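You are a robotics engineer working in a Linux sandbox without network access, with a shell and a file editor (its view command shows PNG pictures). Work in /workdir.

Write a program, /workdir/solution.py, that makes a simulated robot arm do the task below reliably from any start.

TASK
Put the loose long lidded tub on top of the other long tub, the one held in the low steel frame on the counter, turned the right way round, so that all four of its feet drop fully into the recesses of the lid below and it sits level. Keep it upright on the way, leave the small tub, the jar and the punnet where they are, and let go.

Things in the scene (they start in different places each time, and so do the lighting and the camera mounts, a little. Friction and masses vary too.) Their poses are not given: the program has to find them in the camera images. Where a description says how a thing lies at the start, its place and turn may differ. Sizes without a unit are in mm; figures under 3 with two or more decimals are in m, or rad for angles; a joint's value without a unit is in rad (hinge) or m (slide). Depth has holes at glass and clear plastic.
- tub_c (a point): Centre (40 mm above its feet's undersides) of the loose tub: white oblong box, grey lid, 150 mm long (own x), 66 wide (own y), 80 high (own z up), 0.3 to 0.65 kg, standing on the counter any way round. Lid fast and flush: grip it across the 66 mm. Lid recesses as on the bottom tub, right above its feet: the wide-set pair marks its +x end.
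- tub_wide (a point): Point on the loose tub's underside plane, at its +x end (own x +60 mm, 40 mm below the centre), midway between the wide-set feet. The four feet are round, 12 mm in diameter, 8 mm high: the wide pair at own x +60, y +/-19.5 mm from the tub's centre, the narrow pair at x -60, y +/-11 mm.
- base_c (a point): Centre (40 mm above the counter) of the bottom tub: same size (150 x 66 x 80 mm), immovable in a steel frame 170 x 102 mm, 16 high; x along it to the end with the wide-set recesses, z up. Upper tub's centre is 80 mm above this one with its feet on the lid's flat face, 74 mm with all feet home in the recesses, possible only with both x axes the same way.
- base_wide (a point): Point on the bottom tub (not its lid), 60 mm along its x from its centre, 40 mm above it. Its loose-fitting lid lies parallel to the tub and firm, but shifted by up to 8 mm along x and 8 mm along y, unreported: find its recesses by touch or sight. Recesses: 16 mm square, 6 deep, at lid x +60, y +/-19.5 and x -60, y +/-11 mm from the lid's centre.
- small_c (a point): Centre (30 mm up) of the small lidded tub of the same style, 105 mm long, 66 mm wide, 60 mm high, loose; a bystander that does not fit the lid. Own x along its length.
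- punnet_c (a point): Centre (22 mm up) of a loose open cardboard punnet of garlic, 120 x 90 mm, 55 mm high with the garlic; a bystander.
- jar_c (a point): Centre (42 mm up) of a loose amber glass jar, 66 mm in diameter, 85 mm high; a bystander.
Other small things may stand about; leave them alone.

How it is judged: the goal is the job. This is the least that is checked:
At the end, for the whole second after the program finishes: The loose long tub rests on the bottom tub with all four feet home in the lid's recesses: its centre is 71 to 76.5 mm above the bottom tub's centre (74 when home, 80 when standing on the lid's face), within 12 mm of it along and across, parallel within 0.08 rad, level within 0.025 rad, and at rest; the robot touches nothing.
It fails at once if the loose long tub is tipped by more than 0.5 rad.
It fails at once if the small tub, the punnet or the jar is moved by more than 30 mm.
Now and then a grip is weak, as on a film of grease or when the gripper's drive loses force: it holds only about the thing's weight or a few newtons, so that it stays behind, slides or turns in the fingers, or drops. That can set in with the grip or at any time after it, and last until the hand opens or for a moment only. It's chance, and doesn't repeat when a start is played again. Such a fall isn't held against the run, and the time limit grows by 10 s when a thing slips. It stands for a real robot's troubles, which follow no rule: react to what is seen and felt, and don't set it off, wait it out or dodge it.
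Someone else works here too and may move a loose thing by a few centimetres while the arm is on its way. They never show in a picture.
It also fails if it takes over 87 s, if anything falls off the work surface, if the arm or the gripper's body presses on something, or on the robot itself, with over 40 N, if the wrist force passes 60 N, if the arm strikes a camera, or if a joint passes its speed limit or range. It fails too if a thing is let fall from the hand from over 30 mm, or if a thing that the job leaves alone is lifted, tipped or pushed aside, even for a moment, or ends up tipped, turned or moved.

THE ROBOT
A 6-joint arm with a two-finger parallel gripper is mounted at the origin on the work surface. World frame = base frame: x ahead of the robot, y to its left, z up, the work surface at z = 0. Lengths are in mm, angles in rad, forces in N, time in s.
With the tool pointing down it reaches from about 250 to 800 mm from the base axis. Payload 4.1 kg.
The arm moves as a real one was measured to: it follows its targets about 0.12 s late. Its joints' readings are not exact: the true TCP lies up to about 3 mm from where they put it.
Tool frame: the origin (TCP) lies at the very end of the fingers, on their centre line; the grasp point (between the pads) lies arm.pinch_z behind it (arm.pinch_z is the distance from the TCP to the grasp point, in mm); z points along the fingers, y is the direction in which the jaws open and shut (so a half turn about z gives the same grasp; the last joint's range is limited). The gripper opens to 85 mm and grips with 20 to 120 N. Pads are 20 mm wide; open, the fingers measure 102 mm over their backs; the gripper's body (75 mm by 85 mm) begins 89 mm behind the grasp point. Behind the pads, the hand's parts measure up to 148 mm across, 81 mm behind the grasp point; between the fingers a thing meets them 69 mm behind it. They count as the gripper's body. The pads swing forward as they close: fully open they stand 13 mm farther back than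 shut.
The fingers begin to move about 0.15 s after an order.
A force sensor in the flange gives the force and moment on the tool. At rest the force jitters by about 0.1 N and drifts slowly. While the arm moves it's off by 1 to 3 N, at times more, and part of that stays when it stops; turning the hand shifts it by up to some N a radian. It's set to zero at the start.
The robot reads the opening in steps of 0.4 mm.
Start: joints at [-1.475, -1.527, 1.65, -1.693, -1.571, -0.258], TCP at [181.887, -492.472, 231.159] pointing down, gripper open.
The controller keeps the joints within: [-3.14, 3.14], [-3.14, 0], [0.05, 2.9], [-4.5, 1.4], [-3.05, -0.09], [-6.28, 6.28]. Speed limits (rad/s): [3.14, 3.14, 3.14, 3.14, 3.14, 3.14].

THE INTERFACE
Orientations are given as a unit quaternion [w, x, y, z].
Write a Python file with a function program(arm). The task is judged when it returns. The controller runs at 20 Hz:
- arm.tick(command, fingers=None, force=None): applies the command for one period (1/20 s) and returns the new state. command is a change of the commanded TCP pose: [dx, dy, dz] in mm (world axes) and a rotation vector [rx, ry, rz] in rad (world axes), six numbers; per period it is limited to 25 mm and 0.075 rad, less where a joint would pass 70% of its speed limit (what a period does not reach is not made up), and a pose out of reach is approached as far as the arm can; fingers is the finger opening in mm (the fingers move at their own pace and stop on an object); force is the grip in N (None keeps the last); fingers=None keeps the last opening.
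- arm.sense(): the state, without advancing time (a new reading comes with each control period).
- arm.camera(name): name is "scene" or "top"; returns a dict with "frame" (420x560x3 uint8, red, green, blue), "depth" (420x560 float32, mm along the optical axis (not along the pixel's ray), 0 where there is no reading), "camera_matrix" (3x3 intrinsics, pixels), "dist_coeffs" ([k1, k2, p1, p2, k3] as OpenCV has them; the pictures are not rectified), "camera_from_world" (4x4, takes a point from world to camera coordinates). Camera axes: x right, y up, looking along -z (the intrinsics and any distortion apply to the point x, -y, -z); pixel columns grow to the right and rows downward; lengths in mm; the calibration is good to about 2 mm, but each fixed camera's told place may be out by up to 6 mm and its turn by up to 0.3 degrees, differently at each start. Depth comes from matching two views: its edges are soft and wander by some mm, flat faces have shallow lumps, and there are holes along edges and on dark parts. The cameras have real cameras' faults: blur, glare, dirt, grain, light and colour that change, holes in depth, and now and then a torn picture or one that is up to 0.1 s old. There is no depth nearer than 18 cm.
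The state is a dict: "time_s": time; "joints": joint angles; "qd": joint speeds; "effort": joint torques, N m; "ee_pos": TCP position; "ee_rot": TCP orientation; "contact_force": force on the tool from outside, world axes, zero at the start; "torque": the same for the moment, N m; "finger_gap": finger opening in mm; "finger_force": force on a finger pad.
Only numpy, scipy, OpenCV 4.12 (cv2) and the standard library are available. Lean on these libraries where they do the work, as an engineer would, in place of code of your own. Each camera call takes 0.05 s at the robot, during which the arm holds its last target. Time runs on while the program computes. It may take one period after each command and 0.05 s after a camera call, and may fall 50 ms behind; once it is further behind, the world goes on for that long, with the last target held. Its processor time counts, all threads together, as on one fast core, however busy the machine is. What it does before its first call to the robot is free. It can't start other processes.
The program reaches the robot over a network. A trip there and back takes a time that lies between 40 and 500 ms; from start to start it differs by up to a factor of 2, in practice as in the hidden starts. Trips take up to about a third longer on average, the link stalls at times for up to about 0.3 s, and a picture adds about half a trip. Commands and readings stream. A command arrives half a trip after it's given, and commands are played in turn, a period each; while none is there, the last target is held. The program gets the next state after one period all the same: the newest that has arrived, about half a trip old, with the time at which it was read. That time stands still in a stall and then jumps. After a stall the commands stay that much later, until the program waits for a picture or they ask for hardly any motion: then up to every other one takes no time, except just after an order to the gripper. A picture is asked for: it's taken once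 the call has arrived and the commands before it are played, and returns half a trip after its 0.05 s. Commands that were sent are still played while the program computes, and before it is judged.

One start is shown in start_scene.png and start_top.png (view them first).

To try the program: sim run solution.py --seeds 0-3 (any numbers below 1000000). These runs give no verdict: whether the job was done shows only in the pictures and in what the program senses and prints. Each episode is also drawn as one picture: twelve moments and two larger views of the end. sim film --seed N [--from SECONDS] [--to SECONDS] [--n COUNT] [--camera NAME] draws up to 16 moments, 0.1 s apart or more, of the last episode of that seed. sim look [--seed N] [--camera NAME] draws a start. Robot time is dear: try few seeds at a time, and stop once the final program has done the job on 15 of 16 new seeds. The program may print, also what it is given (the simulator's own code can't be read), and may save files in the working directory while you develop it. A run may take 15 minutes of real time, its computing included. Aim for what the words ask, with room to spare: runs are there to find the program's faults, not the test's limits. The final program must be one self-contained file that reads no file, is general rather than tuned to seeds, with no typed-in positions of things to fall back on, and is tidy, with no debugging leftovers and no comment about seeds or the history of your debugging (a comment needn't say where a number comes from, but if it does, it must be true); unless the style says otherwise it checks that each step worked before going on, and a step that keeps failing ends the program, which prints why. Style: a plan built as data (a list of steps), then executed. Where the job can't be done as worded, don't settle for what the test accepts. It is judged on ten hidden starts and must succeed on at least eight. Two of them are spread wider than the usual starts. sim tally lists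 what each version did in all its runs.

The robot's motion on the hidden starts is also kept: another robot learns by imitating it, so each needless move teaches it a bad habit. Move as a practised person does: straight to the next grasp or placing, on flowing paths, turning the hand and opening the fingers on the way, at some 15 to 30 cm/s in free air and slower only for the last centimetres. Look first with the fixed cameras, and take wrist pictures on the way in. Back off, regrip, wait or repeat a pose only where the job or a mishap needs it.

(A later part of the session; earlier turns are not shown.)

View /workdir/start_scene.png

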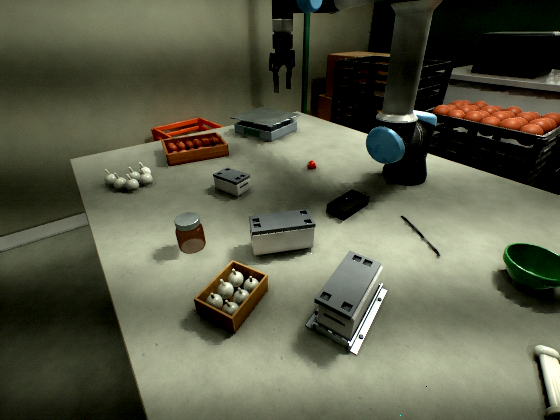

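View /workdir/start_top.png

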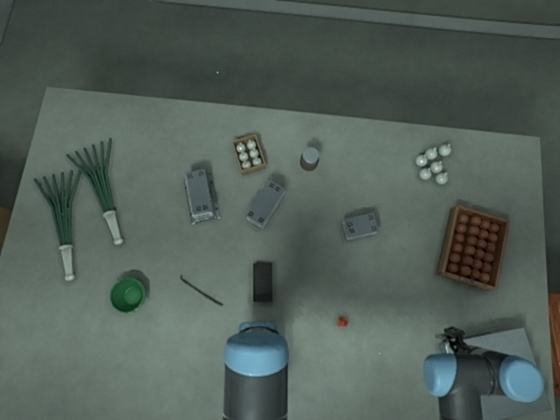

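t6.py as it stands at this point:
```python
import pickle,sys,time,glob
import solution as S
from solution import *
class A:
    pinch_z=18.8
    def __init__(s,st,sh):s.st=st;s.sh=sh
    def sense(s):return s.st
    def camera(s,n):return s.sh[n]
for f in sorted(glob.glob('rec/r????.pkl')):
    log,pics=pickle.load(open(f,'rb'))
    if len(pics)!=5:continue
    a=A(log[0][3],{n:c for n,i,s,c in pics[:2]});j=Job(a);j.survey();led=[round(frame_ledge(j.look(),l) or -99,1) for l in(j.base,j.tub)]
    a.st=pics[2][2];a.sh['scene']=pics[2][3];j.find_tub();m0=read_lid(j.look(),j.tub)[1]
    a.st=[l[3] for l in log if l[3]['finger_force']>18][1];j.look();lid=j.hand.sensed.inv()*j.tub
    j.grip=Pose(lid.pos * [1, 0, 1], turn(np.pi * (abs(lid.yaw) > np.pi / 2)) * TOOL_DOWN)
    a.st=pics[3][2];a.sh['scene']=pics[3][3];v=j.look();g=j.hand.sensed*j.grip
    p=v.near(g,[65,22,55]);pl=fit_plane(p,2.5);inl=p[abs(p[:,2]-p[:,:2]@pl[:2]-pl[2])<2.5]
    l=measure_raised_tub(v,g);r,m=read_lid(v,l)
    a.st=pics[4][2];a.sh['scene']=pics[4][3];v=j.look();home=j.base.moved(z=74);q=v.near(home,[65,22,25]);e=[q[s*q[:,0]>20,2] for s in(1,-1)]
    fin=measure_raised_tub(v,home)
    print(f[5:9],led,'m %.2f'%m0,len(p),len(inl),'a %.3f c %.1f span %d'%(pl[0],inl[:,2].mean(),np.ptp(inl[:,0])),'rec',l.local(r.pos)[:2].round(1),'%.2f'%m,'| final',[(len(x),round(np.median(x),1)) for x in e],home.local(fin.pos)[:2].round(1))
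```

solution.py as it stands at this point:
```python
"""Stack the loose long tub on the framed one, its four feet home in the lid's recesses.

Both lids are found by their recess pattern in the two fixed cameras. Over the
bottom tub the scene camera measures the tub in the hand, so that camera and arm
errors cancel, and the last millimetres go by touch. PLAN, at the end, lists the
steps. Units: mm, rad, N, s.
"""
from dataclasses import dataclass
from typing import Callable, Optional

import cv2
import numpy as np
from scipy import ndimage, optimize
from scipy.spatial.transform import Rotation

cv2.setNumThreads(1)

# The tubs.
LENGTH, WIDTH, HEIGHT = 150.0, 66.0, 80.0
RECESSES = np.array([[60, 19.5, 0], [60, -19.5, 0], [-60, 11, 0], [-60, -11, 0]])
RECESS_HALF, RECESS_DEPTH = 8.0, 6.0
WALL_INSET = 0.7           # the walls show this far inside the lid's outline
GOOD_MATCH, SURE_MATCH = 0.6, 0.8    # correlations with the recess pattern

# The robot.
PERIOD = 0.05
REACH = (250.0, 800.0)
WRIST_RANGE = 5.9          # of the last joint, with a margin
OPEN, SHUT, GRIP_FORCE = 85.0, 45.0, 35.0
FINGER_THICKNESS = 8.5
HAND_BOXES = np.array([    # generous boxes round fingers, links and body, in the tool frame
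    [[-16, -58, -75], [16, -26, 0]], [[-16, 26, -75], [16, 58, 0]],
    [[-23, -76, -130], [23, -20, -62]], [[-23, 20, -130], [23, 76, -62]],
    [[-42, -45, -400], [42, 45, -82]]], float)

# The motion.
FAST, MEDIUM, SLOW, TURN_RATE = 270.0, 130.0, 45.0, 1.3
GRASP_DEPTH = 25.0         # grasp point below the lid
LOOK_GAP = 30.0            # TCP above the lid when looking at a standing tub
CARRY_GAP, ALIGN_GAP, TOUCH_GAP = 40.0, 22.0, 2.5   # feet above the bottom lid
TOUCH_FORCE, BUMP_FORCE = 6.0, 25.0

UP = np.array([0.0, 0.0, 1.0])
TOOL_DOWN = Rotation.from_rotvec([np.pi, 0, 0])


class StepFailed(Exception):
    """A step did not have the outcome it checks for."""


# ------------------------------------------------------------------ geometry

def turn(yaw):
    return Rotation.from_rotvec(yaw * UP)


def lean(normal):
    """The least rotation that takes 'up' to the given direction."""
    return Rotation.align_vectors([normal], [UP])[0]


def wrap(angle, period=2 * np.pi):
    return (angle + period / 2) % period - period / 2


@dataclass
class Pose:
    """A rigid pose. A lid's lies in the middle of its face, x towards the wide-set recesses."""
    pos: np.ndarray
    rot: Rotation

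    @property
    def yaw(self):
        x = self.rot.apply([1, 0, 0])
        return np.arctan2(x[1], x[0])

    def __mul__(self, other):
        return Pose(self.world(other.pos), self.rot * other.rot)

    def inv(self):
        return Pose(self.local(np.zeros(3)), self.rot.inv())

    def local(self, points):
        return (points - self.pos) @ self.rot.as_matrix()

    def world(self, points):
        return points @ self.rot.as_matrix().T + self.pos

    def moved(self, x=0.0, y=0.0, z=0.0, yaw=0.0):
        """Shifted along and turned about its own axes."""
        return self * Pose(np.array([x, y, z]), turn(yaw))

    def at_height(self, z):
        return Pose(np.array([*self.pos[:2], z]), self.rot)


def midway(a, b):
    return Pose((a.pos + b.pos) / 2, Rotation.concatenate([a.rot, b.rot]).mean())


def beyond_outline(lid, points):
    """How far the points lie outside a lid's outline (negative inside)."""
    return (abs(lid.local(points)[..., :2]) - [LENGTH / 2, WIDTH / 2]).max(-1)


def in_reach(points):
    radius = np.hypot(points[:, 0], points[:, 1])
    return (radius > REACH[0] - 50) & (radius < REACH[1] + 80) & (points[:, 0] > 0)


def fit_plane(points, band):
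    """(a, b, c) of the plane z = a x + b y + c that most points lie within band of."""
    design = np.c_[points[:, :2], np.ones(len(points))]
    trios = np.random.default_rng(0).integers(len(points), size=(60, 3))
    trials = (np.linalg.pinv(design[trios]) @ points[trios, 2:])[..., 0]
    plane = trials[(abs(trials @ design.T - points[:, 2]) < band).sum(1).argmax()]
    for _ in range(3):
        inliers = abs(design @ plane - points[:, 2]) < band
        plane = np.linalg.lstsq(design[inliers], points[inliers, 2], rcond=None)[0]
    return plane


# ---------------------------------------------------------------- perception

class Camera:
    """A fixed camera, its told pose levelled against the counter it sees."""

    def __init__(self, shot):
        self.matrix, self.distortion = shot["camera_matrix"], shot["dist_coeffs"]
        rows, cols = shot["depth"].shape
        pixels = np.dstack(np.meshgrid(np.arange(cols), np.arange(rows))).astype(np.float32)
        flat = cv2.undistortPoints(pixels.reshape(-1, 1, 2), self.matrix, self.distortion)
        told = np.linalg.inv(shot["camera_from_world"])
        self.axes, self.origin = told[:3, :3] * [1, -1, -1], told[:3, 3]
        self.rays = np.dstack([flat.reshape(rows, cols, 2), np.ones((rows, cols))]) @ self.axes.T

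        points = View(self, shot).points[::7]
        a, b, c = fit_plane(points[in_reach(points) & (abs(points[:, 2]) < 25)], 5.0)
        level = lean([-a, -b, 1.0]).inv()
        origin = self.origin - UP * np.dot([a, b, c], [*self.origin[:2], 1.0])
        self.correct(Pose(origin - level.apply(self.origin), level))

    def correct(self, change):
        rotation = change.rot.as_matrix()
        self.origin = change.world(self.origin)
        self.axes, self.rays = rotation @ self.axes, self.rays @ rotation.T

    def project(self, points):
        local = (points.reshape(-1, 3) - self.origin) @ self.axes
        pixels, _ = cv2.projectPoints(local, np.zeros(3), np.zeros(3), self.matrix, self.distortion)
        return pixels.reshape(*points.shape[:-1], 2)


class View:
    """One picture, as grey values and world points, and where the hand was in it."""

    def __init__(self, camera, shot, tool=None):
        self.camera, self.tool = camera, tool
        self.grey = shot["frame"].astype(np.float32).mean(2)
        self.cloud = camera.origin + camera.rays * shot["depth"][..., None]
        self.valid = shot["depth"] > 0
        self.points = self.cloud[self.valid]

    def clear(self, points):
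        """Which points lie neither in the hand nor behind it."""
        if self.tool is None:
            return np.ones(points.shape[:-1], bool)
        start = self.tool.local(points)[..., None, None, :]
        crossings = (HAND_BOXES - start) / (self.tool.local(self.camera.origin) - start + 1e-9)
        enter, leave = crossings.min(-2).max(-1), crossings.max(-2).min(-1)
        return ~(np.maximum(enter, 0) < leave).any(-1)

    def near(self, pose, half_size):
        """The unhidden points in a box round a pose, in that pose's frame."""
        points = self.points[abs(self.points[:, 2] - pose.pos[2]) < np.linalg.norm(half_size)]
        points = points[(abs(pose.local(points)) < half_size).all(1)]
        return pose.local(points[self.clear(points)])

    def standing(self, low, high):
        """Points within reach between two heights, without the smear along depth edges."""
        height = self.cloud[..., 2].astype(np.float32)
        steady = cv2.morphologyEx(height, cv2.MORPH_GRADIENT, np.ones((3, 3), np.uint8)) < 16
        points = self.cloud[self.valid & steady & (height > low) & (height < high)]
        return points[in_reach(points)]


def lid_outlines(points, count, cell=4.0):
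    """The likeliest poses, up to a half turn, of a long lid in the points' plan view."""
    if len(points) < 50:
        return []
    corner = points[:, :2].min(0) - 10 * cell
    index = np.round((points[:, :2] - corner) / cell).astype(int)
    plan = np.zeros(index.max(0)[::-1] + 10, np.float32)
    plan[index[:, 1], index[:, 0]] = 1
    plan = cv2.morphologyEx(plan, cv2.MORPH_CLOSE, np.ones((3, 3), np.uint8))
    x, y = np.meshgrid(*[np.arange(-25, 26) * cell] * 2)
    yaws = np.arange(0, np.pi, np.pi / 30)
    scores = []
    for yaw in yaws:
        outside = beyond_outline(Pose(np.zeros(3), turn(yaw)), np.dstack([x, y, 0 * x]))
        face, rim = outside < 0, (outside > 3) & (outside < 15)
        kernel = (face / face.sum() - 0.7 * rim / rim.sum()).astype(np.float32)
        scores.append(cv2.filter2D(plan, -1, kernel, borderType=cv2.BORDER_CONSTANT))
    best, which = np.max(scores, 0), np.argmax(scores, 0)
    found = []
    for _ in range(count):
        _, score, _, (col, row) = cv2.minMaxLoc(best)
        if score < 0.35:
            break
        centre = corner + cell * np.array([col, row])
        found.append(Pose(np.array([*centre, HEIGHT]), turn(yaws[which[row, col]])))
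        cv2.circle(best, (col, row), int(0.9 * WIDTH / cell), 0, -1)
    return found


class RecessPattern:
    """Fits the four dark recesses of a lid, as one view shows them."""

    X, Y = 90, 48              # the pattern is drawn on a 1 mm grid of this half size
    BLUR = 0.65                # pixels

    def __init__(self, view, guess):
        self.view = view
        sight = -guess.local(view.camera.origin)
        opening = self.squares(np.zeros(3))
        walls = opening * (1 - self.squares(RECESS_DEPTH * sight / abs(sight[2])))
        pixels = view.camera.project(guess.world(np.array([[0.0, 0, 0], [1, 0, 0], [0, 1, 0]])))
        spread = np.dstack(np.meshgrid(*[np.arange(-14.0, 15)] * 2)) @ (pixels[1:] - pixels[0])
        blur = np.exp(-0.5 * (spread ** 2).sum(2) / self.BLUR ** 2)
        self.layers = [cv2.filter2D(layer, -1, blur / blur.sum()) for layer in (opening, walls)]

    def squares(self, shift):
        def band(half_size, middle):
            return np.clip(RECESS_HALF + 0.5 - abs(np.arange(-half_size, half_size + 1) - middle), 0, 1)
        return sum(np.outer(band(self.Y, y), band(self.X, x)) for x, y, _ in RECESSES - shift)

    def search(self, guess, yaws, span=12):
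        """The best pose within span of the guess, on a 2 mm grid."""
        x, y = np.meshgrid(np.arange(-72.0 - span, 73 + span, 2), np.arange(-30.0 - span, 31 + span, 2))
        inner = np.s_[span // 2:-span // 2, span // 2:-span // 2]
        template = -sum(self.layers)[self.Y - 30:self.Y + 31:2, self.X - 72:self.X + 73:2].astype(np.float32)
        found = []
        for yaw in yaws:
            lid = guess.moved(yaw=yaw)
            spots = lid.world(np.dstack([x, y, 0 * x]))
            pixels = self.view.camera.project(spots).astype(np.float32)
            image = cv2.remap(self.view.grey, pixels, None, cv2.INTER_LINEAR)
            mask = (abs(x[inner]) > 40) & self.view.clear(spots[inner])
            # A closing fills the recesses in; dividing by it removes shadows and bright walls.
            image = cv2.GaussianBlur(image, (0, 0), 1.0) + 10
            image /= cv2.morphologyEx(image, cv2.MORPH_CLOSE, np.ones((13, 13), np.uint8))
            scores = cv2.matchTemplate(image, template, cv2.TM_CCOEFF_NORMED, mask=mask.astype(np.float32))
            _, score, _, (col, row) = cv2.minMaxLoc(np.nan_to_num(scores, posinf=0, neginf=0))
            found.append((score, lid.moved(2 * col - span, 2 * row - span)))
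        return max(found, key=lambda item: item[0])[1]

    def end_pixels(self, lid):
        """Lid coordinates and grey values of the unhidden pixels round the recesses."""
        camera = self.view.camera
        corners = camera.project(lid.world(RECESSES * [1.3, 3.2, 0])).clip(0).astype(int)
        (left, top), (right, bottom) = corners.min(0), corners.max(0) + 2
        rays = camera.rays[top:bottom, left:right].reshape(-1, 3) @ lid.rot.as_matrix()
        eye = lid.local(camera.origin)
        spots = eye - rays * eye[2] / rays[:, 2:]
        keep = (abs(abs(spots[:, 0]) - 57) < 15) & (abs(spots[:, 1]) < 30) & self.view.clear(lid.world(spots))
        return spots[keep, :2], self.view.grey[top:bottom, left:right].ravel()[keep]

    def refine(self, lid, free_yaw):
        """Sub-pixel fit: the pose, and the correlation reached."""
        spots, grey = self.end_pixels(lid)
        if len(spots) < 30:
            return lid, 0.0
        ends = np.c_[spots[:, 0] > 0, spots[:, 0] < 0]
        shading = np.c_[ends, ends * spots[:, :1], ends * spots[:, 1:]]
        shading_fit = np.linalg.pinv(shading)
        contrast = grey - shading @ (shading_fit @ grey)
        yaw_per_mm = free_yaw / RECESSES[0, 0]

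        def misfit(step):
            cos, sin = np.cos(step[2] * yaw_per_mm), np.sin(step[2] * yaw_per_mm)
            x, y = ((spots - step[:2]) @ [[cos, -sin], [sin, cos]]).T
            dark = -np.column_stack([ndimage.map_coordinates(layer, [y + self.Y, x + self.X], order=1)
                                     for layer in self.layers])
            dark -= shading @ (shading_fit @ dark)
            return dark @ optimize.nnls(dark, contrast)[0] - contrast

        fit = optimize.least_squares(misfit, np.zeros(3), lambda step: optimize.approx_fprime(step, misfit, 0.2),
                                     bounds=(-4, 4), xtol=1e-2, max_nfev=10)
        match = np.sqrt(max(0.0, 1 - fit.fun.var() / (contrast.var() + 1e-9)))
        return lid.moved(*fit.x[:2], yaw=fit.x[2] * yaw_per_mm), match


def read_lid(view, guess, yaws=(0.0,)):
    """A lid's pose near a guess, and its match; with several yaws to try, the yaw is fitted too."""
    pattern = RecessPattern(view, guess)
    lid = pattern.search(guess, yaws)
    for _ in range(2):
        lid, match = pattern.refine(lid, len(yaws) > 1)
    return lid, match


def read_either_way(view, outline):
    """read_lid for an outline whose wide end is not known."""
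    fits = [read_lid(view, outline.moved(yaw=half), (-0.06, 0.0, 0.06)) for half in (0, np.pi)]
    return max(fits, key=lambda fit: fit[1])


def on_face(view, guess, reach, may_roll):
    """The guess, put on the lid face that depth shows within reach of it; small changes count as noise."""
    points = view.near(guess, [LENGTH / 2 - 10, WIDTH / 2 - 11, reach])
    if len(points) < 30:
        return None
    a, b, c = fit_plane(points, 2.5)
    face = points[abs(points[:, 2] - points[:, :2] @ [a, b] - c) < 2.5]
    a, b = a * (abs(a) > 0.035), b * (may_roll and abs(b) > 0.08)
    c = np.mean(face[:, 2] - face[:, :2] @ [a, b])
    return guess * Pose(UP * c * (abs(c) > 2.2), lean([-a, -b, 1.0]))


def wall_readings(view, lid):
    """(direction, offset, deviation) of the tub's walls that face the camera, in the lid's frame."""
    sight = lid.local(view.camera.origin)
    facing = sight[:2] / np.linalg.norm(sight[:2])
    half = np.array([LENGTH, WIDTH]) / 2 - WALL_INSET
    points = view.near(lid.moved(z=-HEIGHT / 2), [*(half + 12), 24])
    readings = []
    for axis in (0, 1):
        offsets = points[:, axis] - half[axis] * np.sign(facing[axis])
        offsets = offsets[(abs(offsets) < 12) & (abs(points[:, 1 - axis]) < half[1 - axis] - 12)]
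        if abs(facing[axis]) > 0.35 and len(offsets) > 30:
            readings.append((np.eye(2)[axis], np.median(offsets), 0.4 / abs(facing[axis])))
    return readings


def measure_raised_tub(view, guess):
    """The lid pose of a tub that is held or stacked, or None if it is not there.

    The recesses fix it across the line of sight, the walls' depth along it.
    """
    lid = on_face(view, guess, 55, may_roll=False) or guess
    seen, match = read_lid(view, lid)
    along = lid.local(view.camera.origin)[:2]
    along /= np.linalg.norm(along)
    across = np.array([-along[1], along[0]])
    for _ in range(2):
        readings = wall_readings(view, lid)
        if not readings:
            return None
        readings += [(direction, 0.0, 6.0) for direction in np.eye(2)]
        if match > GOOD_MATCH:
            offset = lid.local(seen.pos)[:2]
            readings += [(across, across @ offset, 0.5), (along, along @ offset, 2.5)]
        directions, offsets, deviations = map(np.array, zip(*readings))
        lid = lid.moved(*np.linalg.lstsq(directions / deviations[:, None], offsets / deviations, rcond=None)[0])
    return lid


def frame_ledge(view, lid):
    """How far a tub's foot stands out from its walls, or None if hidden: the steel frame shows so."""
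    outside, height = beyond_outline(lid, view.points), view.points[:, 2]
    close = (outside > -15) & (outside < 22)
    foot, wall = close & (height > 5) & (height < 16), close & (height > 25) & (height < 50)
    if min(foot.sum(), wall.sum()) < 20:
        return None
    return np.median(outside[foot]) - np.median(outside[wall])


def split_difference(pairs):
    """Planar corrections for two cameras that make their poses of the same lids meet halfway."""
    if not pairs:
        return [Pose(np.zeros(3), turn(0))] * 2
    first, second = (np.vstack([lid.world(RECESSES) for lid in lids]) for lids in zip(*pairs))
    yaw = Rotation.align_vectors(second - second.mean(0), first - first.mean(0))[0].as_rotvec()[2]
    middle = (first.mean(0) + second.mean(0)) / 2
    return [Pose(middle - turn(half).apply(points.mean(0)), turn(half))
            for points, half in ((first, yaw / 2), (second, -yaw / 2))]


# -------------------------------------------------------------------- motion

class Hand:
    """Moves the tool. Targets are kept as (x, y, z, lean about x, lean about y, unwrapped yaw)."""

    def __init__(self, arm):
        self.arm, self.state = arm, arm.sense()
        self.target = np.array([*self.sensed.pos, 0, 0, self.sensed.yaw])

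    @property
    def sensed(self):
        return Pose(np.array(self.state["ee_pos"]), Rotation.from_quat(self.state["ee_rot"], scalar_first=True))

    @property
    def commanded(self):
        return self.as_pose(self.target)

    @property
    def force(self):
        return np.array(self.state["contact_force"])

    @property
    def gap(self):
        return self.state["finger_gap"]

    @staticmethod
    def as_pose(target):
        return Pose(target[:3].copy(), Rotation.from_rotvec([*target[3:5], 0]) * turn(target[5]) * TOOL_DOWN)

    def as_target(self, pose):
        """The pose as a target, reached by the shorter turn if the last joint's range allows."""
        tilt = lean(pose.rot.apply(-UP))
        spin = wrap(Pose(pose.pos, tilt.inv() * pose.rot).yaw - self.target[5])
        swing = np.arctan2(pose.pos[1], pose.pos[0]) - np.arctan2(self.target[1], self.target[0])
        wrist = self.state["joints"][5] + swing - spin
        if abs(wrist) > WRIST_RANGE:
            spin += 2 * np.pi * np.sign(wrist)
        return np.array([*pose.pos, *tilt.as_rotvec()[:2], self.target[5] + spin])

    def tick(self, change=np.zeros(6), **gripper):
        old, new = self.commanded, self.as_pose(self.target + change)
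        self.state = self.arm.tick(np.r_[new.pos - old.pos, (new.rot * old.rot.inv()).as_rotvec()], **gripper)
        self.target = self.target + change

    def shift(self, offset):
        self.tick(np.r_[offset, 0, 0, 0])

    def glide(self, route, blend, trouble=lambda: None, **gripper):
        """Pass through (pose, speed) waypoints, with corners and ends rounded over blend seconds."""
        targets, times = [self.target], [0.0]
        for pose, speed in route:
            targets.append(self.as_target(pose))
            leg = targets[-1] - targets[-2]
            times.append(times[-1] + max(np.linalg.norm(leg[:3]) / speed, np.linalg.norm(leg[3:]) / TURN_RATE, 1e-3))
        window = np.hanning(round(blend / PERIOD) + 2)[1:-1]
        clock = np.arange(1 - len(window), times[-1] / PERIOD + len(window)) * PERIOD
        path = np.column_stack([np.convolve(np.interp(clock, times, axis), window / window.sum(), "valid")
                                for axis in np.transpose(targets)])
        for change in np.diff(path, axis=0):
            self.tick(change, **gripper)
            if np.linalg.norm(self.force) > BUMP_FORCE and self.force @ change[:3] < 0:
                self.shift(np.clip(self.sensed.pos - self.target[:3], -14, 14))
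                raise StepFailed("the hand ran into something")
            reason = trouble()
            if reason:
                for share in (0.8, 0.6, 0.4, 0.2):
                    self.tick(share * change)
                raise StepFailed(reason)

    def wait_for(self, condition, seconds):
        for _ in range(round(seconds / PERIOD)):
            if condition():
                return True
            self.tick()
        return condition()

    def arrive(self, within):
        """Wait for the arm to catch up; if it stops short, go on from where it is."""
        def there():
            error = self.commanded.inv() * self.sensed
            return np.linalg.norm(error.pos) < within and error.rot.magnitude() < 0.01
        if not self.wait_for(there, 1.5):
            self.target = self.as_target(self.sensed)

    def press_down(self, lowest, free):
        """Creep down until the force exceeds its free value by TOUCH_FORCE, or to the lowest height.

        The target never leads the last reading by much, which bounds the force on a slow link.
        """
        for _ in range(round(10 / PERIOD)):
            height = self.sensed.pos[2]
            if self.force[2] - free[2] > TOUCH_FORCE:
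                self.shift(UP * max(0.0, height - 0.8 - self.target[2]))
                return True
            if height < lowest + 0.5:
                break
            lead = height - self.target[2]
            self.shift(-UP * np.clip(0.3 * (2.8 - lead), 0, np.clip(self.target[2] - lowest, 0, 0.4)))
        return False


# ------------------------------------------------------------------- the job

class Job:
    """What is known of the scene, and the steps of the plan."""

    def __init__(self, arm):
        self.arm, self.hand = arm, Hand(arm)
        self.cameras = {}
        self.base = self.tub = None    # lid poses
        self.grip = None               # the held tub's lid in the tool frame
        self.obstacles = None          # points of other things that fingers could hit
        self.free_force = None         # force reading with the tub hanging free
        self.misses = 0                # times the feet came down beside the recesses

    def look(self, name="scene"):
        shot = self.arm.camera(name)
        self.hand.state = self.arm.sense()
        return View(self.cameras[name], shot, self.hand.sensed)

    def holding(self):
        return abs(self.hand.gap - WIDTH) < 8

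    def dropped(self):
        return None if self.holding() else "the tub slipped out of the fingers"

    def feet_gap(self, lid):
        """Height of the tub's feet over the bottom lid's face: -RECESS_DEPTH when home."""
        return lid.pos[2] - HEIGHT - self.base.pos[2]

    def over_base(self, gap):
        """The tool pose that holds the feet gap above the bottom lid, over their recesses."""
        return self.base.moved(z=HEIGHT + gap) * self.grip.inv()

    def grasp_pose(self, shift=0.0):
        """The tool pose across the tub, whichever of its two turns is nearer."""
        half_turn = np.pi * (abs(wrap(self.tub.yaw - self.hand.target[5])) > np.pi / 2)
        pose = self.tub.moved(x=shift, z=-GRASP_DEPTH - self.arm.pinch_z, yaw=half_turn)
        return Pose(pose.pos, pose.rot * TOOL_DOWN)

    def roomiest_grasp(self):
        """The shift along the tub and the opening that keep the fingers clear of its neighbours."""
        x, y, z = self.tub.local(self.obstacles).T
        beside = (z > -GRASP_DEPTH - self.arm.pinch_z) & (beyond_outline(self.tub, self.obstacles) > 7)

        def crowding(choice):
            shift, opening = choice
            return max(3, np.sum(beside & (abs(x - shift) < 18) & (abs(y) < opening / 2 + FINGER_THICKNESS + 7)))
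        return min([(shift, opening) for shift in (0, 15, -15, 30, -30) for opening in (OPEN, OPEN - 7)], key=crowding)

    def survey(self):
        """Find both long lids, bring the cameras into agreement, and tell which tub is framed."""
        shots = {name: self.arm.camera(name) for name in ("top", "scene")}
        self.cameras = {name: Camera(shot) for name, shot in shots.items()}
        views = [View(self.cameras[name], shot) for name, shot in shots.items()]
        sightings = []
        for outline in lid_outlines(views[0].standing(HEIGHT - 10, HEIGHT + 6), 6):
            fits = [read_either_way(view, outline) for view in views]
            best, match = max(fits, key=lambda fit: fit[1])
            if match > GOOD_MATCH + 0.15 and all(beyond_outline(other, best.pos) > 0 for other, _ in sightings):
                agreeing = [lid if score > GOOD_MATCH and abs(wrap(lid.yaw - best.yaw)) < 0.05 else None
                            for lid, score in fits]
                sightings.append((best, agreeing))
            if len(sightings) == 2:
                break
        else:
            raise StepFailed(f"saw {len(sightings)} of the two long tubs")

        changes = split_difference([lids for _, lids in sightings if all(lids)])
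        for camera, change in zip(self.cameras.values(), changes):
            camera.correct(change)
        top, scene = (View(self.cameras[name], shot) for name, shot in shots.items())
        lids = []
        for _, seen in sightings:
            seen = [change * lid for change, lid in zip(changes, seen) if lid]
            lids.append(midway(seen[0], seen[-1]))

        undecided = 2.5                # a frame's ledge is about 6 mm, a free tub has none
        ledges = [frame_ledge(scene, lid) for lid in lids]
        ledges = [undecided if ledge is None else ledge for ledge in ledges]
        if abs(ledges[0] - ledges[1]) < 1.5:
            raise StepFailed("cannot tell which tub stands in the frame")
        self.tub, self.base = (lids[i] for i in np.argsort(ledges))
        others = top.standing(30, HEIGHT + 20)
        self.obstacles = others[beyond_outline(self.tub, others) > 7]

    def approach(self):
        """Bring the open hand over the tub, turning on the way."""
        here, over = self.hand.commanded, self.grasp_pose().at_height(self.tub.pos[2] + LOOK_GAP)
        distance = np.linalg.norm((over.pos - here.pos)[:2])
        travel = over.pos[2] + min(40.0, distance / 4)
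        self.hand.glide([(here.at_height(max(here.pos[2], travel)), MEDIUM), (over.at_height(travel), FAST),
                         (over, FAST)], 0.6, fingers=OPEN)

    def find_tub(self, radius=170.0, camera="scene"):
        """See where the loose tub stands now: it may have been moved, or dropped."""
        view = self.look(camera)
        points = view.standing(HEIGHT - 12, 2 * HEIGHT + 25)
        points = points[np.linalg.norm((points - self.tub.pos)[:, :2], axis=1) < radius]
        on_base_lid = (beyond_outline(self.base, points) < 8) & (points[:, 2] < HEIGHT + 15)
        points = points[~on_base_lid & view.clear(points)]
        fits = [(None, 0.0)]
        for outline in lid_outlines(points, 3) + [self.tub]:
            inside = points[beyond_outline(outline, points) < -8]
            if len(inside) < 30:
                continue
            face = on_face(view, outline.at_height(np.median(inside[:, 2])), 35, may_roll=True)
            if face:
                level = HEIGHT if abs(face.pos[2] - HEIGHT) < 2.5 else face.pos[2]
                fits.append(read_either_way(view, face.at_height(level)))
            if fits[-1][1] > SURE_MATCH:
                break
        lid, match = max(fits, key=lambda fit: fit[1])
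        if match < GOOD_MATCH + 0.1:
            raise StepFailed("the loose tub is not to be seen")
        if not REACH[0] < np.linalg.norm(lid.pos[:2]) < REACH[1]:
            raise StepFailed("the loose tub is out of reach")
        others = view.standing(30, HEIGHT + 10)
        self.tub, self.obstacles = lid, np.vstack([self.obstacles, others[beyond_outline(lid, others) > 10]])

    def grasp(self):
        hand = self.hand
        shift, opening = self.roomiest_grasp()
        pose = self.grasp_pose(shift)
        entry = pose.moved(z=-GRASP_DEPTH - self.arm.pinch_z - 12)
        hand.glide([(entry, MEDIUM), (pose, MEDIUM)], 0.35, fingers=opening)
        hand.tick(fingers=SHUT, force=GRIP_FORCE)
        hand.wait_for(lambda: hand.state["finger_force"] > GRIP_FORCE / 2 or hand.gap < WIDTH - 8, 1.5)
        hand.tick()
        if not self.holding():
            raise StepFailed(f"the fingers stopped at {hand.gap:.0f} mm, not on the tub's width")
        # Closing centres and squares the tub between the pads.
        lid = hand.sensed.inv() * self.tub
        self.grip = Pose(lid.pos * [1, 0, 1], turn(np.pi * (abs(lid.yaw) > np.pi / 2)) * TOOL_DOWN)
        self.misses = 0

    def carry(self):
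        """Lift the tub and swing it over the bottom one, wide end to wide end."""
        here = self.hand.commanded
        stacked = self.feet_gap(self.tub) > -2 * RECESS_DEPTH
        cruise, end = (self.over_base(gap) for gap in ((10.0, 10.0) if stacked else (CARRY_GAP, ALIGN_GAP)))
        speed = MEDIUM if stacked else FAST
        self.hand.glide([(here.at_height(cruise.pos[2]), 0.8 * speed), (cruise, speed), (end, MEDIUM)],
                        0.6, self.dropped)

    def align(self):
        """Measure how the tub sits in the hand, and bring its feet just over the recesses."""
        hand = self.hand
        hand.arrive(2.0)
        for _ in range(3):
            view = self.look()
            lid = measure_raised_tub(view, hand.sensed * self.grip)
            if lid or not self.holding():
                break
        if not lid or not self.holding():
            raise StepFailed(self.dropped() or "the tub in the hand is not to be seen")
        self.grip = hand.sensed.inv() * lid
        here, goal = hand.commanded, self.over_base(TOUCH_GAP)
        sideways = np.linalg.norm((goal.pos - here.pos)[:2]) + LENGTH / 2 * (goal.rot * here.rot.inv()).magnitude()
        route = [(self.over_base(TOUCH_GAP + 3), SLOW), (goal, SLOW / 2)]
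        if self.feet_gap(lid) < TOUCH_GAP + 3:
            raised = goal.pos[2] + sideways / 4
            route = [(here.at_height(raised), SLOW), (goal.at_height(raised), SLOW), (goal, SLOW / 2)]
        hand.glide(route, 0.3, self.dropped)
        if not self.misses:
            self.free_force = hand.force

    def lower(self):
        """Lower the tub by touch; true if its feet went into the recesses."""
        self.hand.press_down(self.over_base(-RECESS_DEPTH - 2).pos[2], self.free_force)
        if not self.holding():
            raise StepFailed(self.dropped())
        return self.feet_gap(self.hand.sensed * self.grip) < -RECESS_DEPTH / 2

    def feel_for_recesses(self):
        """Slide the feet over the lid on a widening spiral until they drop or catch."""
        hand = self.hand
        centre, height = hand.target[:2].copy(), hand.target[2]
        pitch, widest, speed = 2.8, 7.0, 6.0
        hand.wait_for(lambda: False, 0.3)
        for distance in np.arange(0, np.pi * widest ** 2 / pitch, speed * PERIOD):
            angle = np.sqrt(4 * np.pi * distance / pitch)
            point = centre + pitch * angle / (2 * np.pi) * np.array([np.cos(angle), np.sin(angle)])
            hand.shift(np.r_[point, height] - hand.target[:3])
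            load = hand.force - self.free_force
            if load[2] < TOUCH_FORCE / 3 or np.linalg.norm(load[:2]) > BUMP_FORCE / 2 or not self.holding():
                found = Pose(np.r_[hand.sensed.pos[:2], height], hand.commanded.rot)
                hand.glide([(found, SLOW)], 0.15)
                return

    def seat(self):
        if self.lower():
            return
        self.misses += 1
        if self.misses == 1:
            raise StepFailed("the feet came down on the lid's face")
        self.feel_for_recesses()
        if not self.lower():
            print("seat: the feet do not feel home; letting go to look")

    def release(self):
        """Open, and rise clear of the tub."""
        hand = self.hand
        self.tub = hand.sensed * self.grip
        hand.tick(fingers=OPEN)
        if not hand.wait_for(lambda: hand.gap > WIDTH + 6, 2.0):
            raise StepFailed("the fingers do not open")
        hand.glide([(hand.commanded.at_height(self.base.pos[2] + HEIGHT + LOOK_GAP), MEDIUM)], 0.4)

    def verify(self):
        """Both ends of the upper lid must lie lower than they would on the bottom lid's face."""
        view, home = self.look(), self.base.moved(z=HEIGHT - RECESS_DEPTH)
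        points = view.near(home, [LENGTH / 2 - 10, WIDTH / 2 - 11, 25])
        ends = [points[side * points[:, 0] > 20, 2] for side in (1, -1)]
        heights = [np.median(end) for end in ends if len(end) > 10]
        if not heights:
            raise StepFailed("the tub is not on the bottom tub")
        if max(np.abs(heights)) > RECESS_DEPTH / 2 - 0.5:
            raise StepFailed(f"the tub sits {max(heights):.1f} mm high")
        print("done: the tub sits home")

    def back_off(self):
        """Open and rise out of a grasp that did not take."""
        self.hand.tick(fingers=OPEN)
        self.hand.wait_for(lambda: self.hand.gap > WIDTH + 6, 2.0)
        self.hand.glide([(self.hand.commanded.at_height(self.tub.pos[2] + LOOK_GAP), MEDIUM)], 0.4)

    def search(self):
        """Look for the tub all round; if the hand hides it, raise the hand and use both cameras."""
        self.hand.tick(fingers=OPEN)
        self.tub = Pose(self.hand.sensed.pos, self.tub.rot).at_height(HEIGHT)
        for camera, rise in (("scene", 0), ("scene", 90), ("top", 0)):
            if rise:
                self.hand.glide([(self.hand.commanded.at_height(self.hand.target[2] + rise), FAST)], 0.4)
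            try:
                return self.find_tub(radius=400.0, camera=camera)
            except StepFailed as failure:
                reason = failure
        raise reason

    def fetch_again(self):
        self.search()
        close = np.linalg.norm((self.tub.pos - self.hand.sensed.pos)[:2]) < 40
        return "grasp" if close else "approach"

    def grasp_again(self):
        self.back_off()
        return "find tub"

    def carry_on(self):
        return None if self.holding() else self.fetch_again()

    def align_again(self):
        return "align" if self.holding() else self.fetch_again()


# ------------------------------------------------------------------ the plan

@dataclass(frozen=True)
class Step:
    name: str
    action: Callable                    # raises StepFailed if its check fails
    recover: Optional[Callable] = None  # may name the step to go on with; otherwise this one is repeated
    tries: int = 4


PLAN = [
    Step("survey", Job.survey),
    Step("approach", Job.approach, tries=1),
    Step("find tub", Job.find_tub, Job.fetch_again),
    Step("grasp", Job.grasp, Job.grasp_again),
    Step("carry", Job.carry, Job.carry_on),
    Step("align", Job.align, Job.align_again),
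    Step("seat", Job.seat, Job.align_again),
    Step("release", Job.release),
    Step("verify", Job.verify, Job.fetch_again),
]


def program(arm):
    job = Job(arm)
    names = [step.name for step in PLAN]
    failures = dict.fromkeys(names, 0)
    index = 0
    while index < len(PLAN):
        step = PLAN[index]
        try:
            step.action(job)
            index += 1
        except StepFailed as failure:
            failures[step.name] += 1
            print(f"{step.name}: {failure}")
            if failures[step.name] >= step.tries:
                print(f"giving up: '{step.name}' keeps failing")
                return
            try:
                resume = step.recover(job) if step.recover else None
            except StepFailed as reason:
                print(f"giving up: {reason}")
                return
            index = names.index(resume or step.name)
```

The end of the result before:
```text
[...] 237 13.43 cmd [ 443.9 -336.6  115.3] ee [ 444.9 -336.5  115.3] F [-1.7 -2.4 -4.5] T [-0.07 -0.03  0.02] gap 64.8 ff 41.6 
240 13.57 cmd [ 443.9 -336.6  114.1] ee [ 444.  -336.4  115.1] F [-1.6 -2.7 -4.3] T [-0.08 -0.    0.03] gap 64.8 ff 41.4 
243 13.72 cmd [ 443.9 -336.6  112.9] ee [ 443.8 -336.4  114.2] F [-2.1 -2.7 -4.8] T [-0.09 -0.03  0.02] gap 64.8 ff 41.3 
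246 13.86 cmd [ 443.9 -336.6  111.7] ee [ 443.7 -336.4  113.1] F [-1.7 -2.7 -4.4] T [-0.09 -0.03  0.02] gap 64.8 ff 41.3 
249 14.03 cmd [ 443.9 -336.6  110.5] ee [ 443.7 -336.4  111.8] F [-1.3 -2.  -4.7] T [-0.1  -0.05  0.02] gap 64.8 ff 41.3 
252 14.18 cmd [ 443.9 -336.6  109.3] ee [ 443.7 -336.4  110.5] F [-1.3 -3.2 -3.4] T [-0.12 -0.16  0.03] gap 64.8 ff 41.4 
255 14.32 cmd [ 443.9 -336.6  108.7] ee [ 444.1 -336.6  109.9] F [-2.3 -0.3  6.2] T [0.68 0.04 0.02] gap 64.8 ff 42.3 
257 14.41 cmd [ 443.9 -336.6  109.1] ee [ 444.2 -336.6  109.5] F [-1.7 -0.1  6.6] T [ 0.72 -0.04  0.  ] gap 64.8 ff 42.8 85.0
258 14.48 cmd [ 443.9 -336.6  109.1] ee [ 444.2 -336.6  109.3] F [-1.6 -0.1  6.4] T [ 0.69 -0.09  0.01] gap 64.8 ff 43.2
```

```bash
cd /workdir; python3 - <<'E'
s=open('solution.py').read()
def rep(a,b):
    global s
    assert s.count(a)==1,a
    s=s.replace(a,b)
def between(a,b,new):
    global s
    i=s.index(a);j=s.index(b,i);s=s[:i]+new+s[j:]
rep("85.0, 45.0, 35.0","85.0, 45.0, 50.0")
between("def on_face(","def wall_readings",'''def on_face(view, guess, reach, may_roll):
    """The guess, put on the lid face that depth shows within reach of it; small changes count as noise."""
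    points = view.near(guess, [LENGTH / 2 - 10, WIDTH / 2 - 11, reach])
    if len(points) < 30:
        return None
    a, b, c = fit_plane(points, 2.5)
    face = points[abs(points[:, 2] - points[:, :2] @ [a, b] - c) < 2.5]
    a, b = a * (abs(a) > 0.07), b * (may_roll and abs(b) > 0.1)
    c = np.mean(face[:, 2] - face[:, :2] @ [a, b])
    return guess * Pose(UP * c * (abs(c) > 2.2), lean([-a, -b, 1.0]))


def rim_slope(view, lid):
    """Slope, along a tub, of the edge between grey lid and white wall; 0 if slight or seen end-on."""
    sight = lid.local(view.camera.origin)
    if abs(sight[1]) < 0.3 * np.linalg.norm(sight[:2]):
        return 0.0
    slopes = np.arange(-0.12, 0.121, 0.004)
    x, drop = np.meshgrid(np.arange(-66.0, 67, 2), np.arange(-14.0, 36))
    spots = lid.world(np.dstack([x, np.full_like(x, np.sign(sight[1]) * WIDTH / 2), -drop]))
    wall = cv2.remap(view.grey, view.camera.project(spots).astype(np.float32), None, cv2.INTER_CUBIC)
    edge = ndimage.gaussian_filter1d(wall, 1.5, axis=0, order=1) * view.clear(spots)
    rows, cols = np.indices(edge.shape)
    sharpness = [ndimage.map_coordinates(edge, [rows - slope * x, cols], order=1).sum(1)[14:-10].max()
                 for slope in slopes]
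    slope = slopes[np.argmax(sharpness)]
    return slope if 0.02 < abs(slope) < 0.115 else 0.0


''')
between("    lid = on_face(view, guess, 55","def frame_ledge",'''    lid = on_face(view, guess, 55, may_roll=False) or guess
    slope = rim_slope(view, lid)
    if slope:
        lid = lid * Pose(np.zeros(3), lean([-slope, 0, 1.0]))
        face = on_face(view, lid, 10, may_roll=False) or lid
        lid = Pose(face.pos, lid.rot)
    seen, match = read_lid(view, lid)
    along = lid.local(view.camera.origin)[:2]
    along /= np.linalg.norm(along)
    across = np.array([-along[1], along[0]])
    for _ in range(2):
        readings = wall_readings(view, lid)
        if not readings:
            return None
        readings += [(direction, 0.0, 6.0) for direction in np.eye(2)]
        if match > GOOD_MATCH:
            offset = lid.local(seen.pos)[:2]
            readings += [(across, across @ offset, 0.5), (along, along @ offset, 2.5)]
        directions, offsets, deviations = map(np.array, zip(*readings))
        lid = lid.moved(*np.linalg.lstsq(directions / deviations[:, None], offsets / deviations, rcond=None)[0])
    return lid


''')
between("def frame_ledge","def split_difference",'''def frame_ledge(view, lid):
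    """How far a tub's foot stands out from its walls: about 6 in the frame, -1 free, midway if hidden."""
    outside, height = beyond_outline(lid, view.points), view.points[:, 2]
    close = (outside > -15) & (outside < 22)
    foot, wall = close & (height > 5) & (height < 16), close & (height > 25) & (height < 50)
    if min(foot.sum(), wall.sum()) < 20:
        return 2.5
    return np.clip(np.median(outside[foot]) - np.median(outside[wall]), -1, 6)


def frame_detail(view, lid):
    """Log of the fine contrast on the counter beside a tub, which the frame's bolts and edges raise."""
    outside = beyond_outline(lid, view.cloud)
    tall = ndimage.binary_dilation(view.valid & (view.cloud[..., 2] > 25), np.ones((3, 3)))
    strip = view.valid & ~tall & (outside > 3) & (outside < 18)
    image = np.log(view.grey + 20)
    detail = abs(cv2.GaussianBlur(image, (0, 0), 0.7) - cv2.GaussianBlur(image, (0, 0), 1.5))
    return np.log((detail[strip].sum() + 0.3) / (strip.sum() + 10))


''')
between("        undecided = 2.5","        others = top.standing",'''        framed = [frame_ledge(scene, lid) + 2 * frame_detail(top, lid) for lid in lids]
        if abs(framed[0] - framed[1]) < 0.3:
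            raise StepFailed("cannot tell which tub stands in the frame")
        self.tub, self.base = (lids[i] for i in np.argsort(framed))
''')
rep("        for outline in lid_outlines(views[0].standing(HEIGHT - 10, HEIGHT + 6), 6):\n","        outlines = (found for view in views for found in lid_outlines(view.standing(HEIGHT - 10, HEIGHT + 6), 5))\n        for outline in outlines:\n")
rep('''            if face:
                level = HEIGHT if abs(face.pos[2] - HEIGHT) < 2.5 else face.pos[2]
                fits.append(read_either_way(view, face.at_height(level)))
''','''            if face:
                on_counter = abs(face.pos[2] - HEIGHT) < 2.5
                fits.append(read_either_way(view, outline.at_height(HEIGHT) if on_counter else face))
''')
rep("for outline in lid_outlines(points, 3) + [self.tub]:","for outline in lid_outlines(points, 3) + [Pose(self.tub.pos, turn(self.tub.yaw))]:")
between("        centre, height = hand.target","    def seat(self)",'''        centre = hand.target[:2].copy()
        pitch, widest, speed = 2.8, 7.0, 6.0
        for distance in np.arange(0, np.pi * widest ** 2 / pitch, speed * PERIOD):
            load = hand.force - self.free_force
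            sideways = np.linalg.norm(load[:2])
            if load[2] < TOUCH_FORCE / 4 or sideways > BUMP_FORCE / 2 or not self.holding():
                relief = load[:2] / max(sideways, BUMP_FORCE / 2)
                found = np.r_[hand.sensed.pos[:2] + relief, hand.target[2]]
                hand.glide([(Pose(found, hand.commanded.rot), SLOW)], 0.15)
                return
            angle = np.sqrt(4 * np.pi * distance / pitch)
            point = centre + pitch * angle / (2 * np.pi) * np.array([np.cos(angle), np.sin(angle)])
            hand.shift(np.r_[point - hand.target[:2], 0.004 * (load[2] - 1.5 * TOUCH_FORCE)])

''')
between("        if not heights:","        print(\"done",'''        lid = measure_raised_tub(view, home)
        if not heights or not lid or np.linalg.norm(home.local(lid.pos)[:2]) > 7:
            raise StepFailed("the tub is not square on the bottom tub")
        if max(heights) > RECESS_DEPTH / 3 + 0.2:
            raise StepFailed(f"the tub sits {max(heights):.1f} mm high")
''')
open('solution.py','w').write(s)
E
cat > t7.py <<'E'
import pickle,sys,time,glob,inspect
import solution as S
from solution import *
exec(inspect.getsource(rim_slope).replace('def rim_slope','def raw').replace('slope if 0.02 < abs(slope) < 0.115 else 0.0','slope'))
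class A:
    pinch_z=18.8
    def __init__(s,st,sh):s.st=st;s.sh=sh
    def sense(s):return s.st
    def camera(s,n):return s.sh[n]
for f in sorted(glob.glob('rec/r????.pkl')):
    log,pics=pickle.load(open(f,'rb'))
    a=A(log[0][3],{n:c for n,i,s,c in pics[:2]});j=Job(a);t=time.time();j.survey();t=time.time()-t;led=[(round(frame_ledge(j.look(),l),1),round(frame_detail(j.look('top'),l),1)) for l in(j.base,j.tub)]
    print(f[5:9],led,round(t,2))
    for n,i,s,c in pics[2:]:
        if s['finger_force']<10:continue
        a.st=s;a.sh['scene']=c;v=j.look();tool=j.hand.sensed
        g=tool*Pose(np.array([0,0,-43.3]),turn(np.pi*(abs(wrap(tool.yaw-j.base.yaw))>1.5))*TOOL_DOWN)
        e=g.local(v.camera.origin);t=time.time();l=measure_raised_tub(v,g);t=time.time()-t
        out=[]
        for p in(-.2,-.05,.05,.2):
            g2=g*Pose(np.array([0,0,-25.]),Rotation.from_rotvec([0,p,0]))*Pose(np.array([0,0,25.]),turn(0));l2=measure_raised_tub(v,g2.moved(z=8))
            out.append((round((l.rot.inv()*l2.rot).magnitude(),3),l.local(l2.world(np.array([0,0,-80.]))).round(1)+[0,0,80]))
        print('    face %.2f slope %.3f t %.2f'%(e[1]/np.hypot(*e[:2]),raw(v,g),t),out)
E
python3 t7.py 2>&1| sed 's/np.float64//g;s/array//g;s/np.float32//g'
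```

```text
0936 [((5.3), (-3.4)), ((-1.0), (-3.8))] 0.45
    face 0.82 slope -0.016 t 0.05 [(0.001, ([ 0.1,  0. , -0.3])), (0.014, ([-0.9,  0. ,  0.4])), (0.01, ([-0.7,  0.1,  1.7])), (0.001, ([ 0.1,  0. , -0.2]))]
13a9 [((3.6), (-3.4)), ((-1.0), (-4.4))] 0.4
    face 0.12 slope 0.000 t 0.03 [(0.021, ([-1. ,  0. , -0.3])), (0.021, ([-1. ,  0. , -0.3])), (0.05, ([-2.2,  0.1,  0.2])), (0.019, ([-0.8,  0. , -0.3]))]
1587 [((6.0), (-3.7)), ((-0.4), (-3.7))] 0.4
    face 0.95 slope 0.000 t 0.04 [(0.011, ([ 0.8,  0. , -0.9])), (0.002, ([-0.2, -0.1, -1.7])), (0.002, ([-0.2,  0. ,  0.5])), (0.002, ([ 0.1,  0. , -0.6]))]
1db8 [((5.6), (-3.2)), ((-1.0), (-3.9))] 0.39
    face 0.97 slope 0.016 t 0.04 [(0.008, ([ 0.6,  0.1, -0.5])), (0.014, ([ 0.9,  0. , -0.9])), (0.014, ([1. , 0.1, 0.2])), (0.007, ([ 0.5,  0.1, -0.5]))]
    face 0.97 slope 0.000 t 0.04 [(0.0, ([ 0. ,  0. , -0.6])), (0.002, ([ 0.1,  0. , -0.4])), (0.006, ([ 0.3,  0. , -0.4])), (0.121, ([-9.3, -0.3,  5.9]))]
26ad [((6.0), (-3.2)), ((-1.0), (-3.8))] 0.37
    face 0.73 slope 0.000 t 0.04 [(0.006, ([0.3, 0. , 0.2])), (0.007, ([0.4, 0. , 0.2])), (0.01, ([0.5, 0.1, 0.9])), (0.013, ([ 0.6, -0.1, -0.1]))]
425b [((6.0), (-3.1)), ((-1.0), (-4.3))] 0.38
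    face 0.90 slope 0.000 t 0.05 [(0.005, ([-0.2,  0. ,  1.4])), (0.001, ([-0.1,  0. ,  1.3])), (0.006, ([-0.2,  0. ,  1.7])), (0.002, ([0.1, 0. , 1. ]))]
5434 [((6.0), (-3.2)), ((-1.0), (-3.6))] 0.34
    face 0.47 slope 0.000 t 0.04 [(0.004, ([-0.2,  0. ,  0.1])), (0.014, ([ 0.5, -0.2, -1. ])), (0.014, ([0.6, 0. , 0.9])), (0.007, ([-0.3,  0.1,  0.1]))]
601b [((6.0), (-3.8)), ((-0.9), (-3.9))] 0.35
    face 1.00 slope 0.000 t 0.04 [(0.029, ([2.1, 0.1, 0. ])), (0.01, ([ 0.7,  0. , -0.1])), (0.024, ([1.7, 0. , 0. ])), (0.02, ([1.4, 0.1, 0. ]))]
6c7a [((6.0), (-3.1)), ((-1.0), (-4.3))] 0.38
    face 0.90 slope -0.016 t 0.05 [(0.009, ([-0.4,  0. ,  1.1])), (0.014, ([-0.5,  0. ,  1.2])), (0.006, ([-0.2,  0.1,  1.8])), (0.009, ([-0.4,  0. ,  0.9]))]
88fb [((6.0), (-3.7)), ((-0.4), (-3.7))] 0.39
bf9f [((5.5), (-3.6)), ((-1.0), (-4.2))] 0.4
    face 0.94 slope 0.000 t 0.04 [(0.018, ([ 0.9,  0. , -0.7])), (0.006, ([ 0.2, -0.1, -1.5])), (0.01, ([ 0.5,  0. , -0.8])), (0.003, ([ 0.1, -0.1, -0.7]))]
    face 0.94 slope 0.000 t 0.04 [(0.016, ([ 1. ,  0. , -0.4])), (0.002, ([-0.1,  0. , -1.3])), (0.002, ([-0.1,  0.1,  0.9])), (0.005, ([ 0.3,  0. , -0.2]))]
    face 0.94 slope 0.000 t 0.04 [(0.015, ([ 0.6,  0. , -0.2])), (0.002, ([ 0. , -0.1, -1.3])), (0.002, ([0.2, 0.1, 1.7])), (0.001, ([ 0.1,  0. , -0.5]))]
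```

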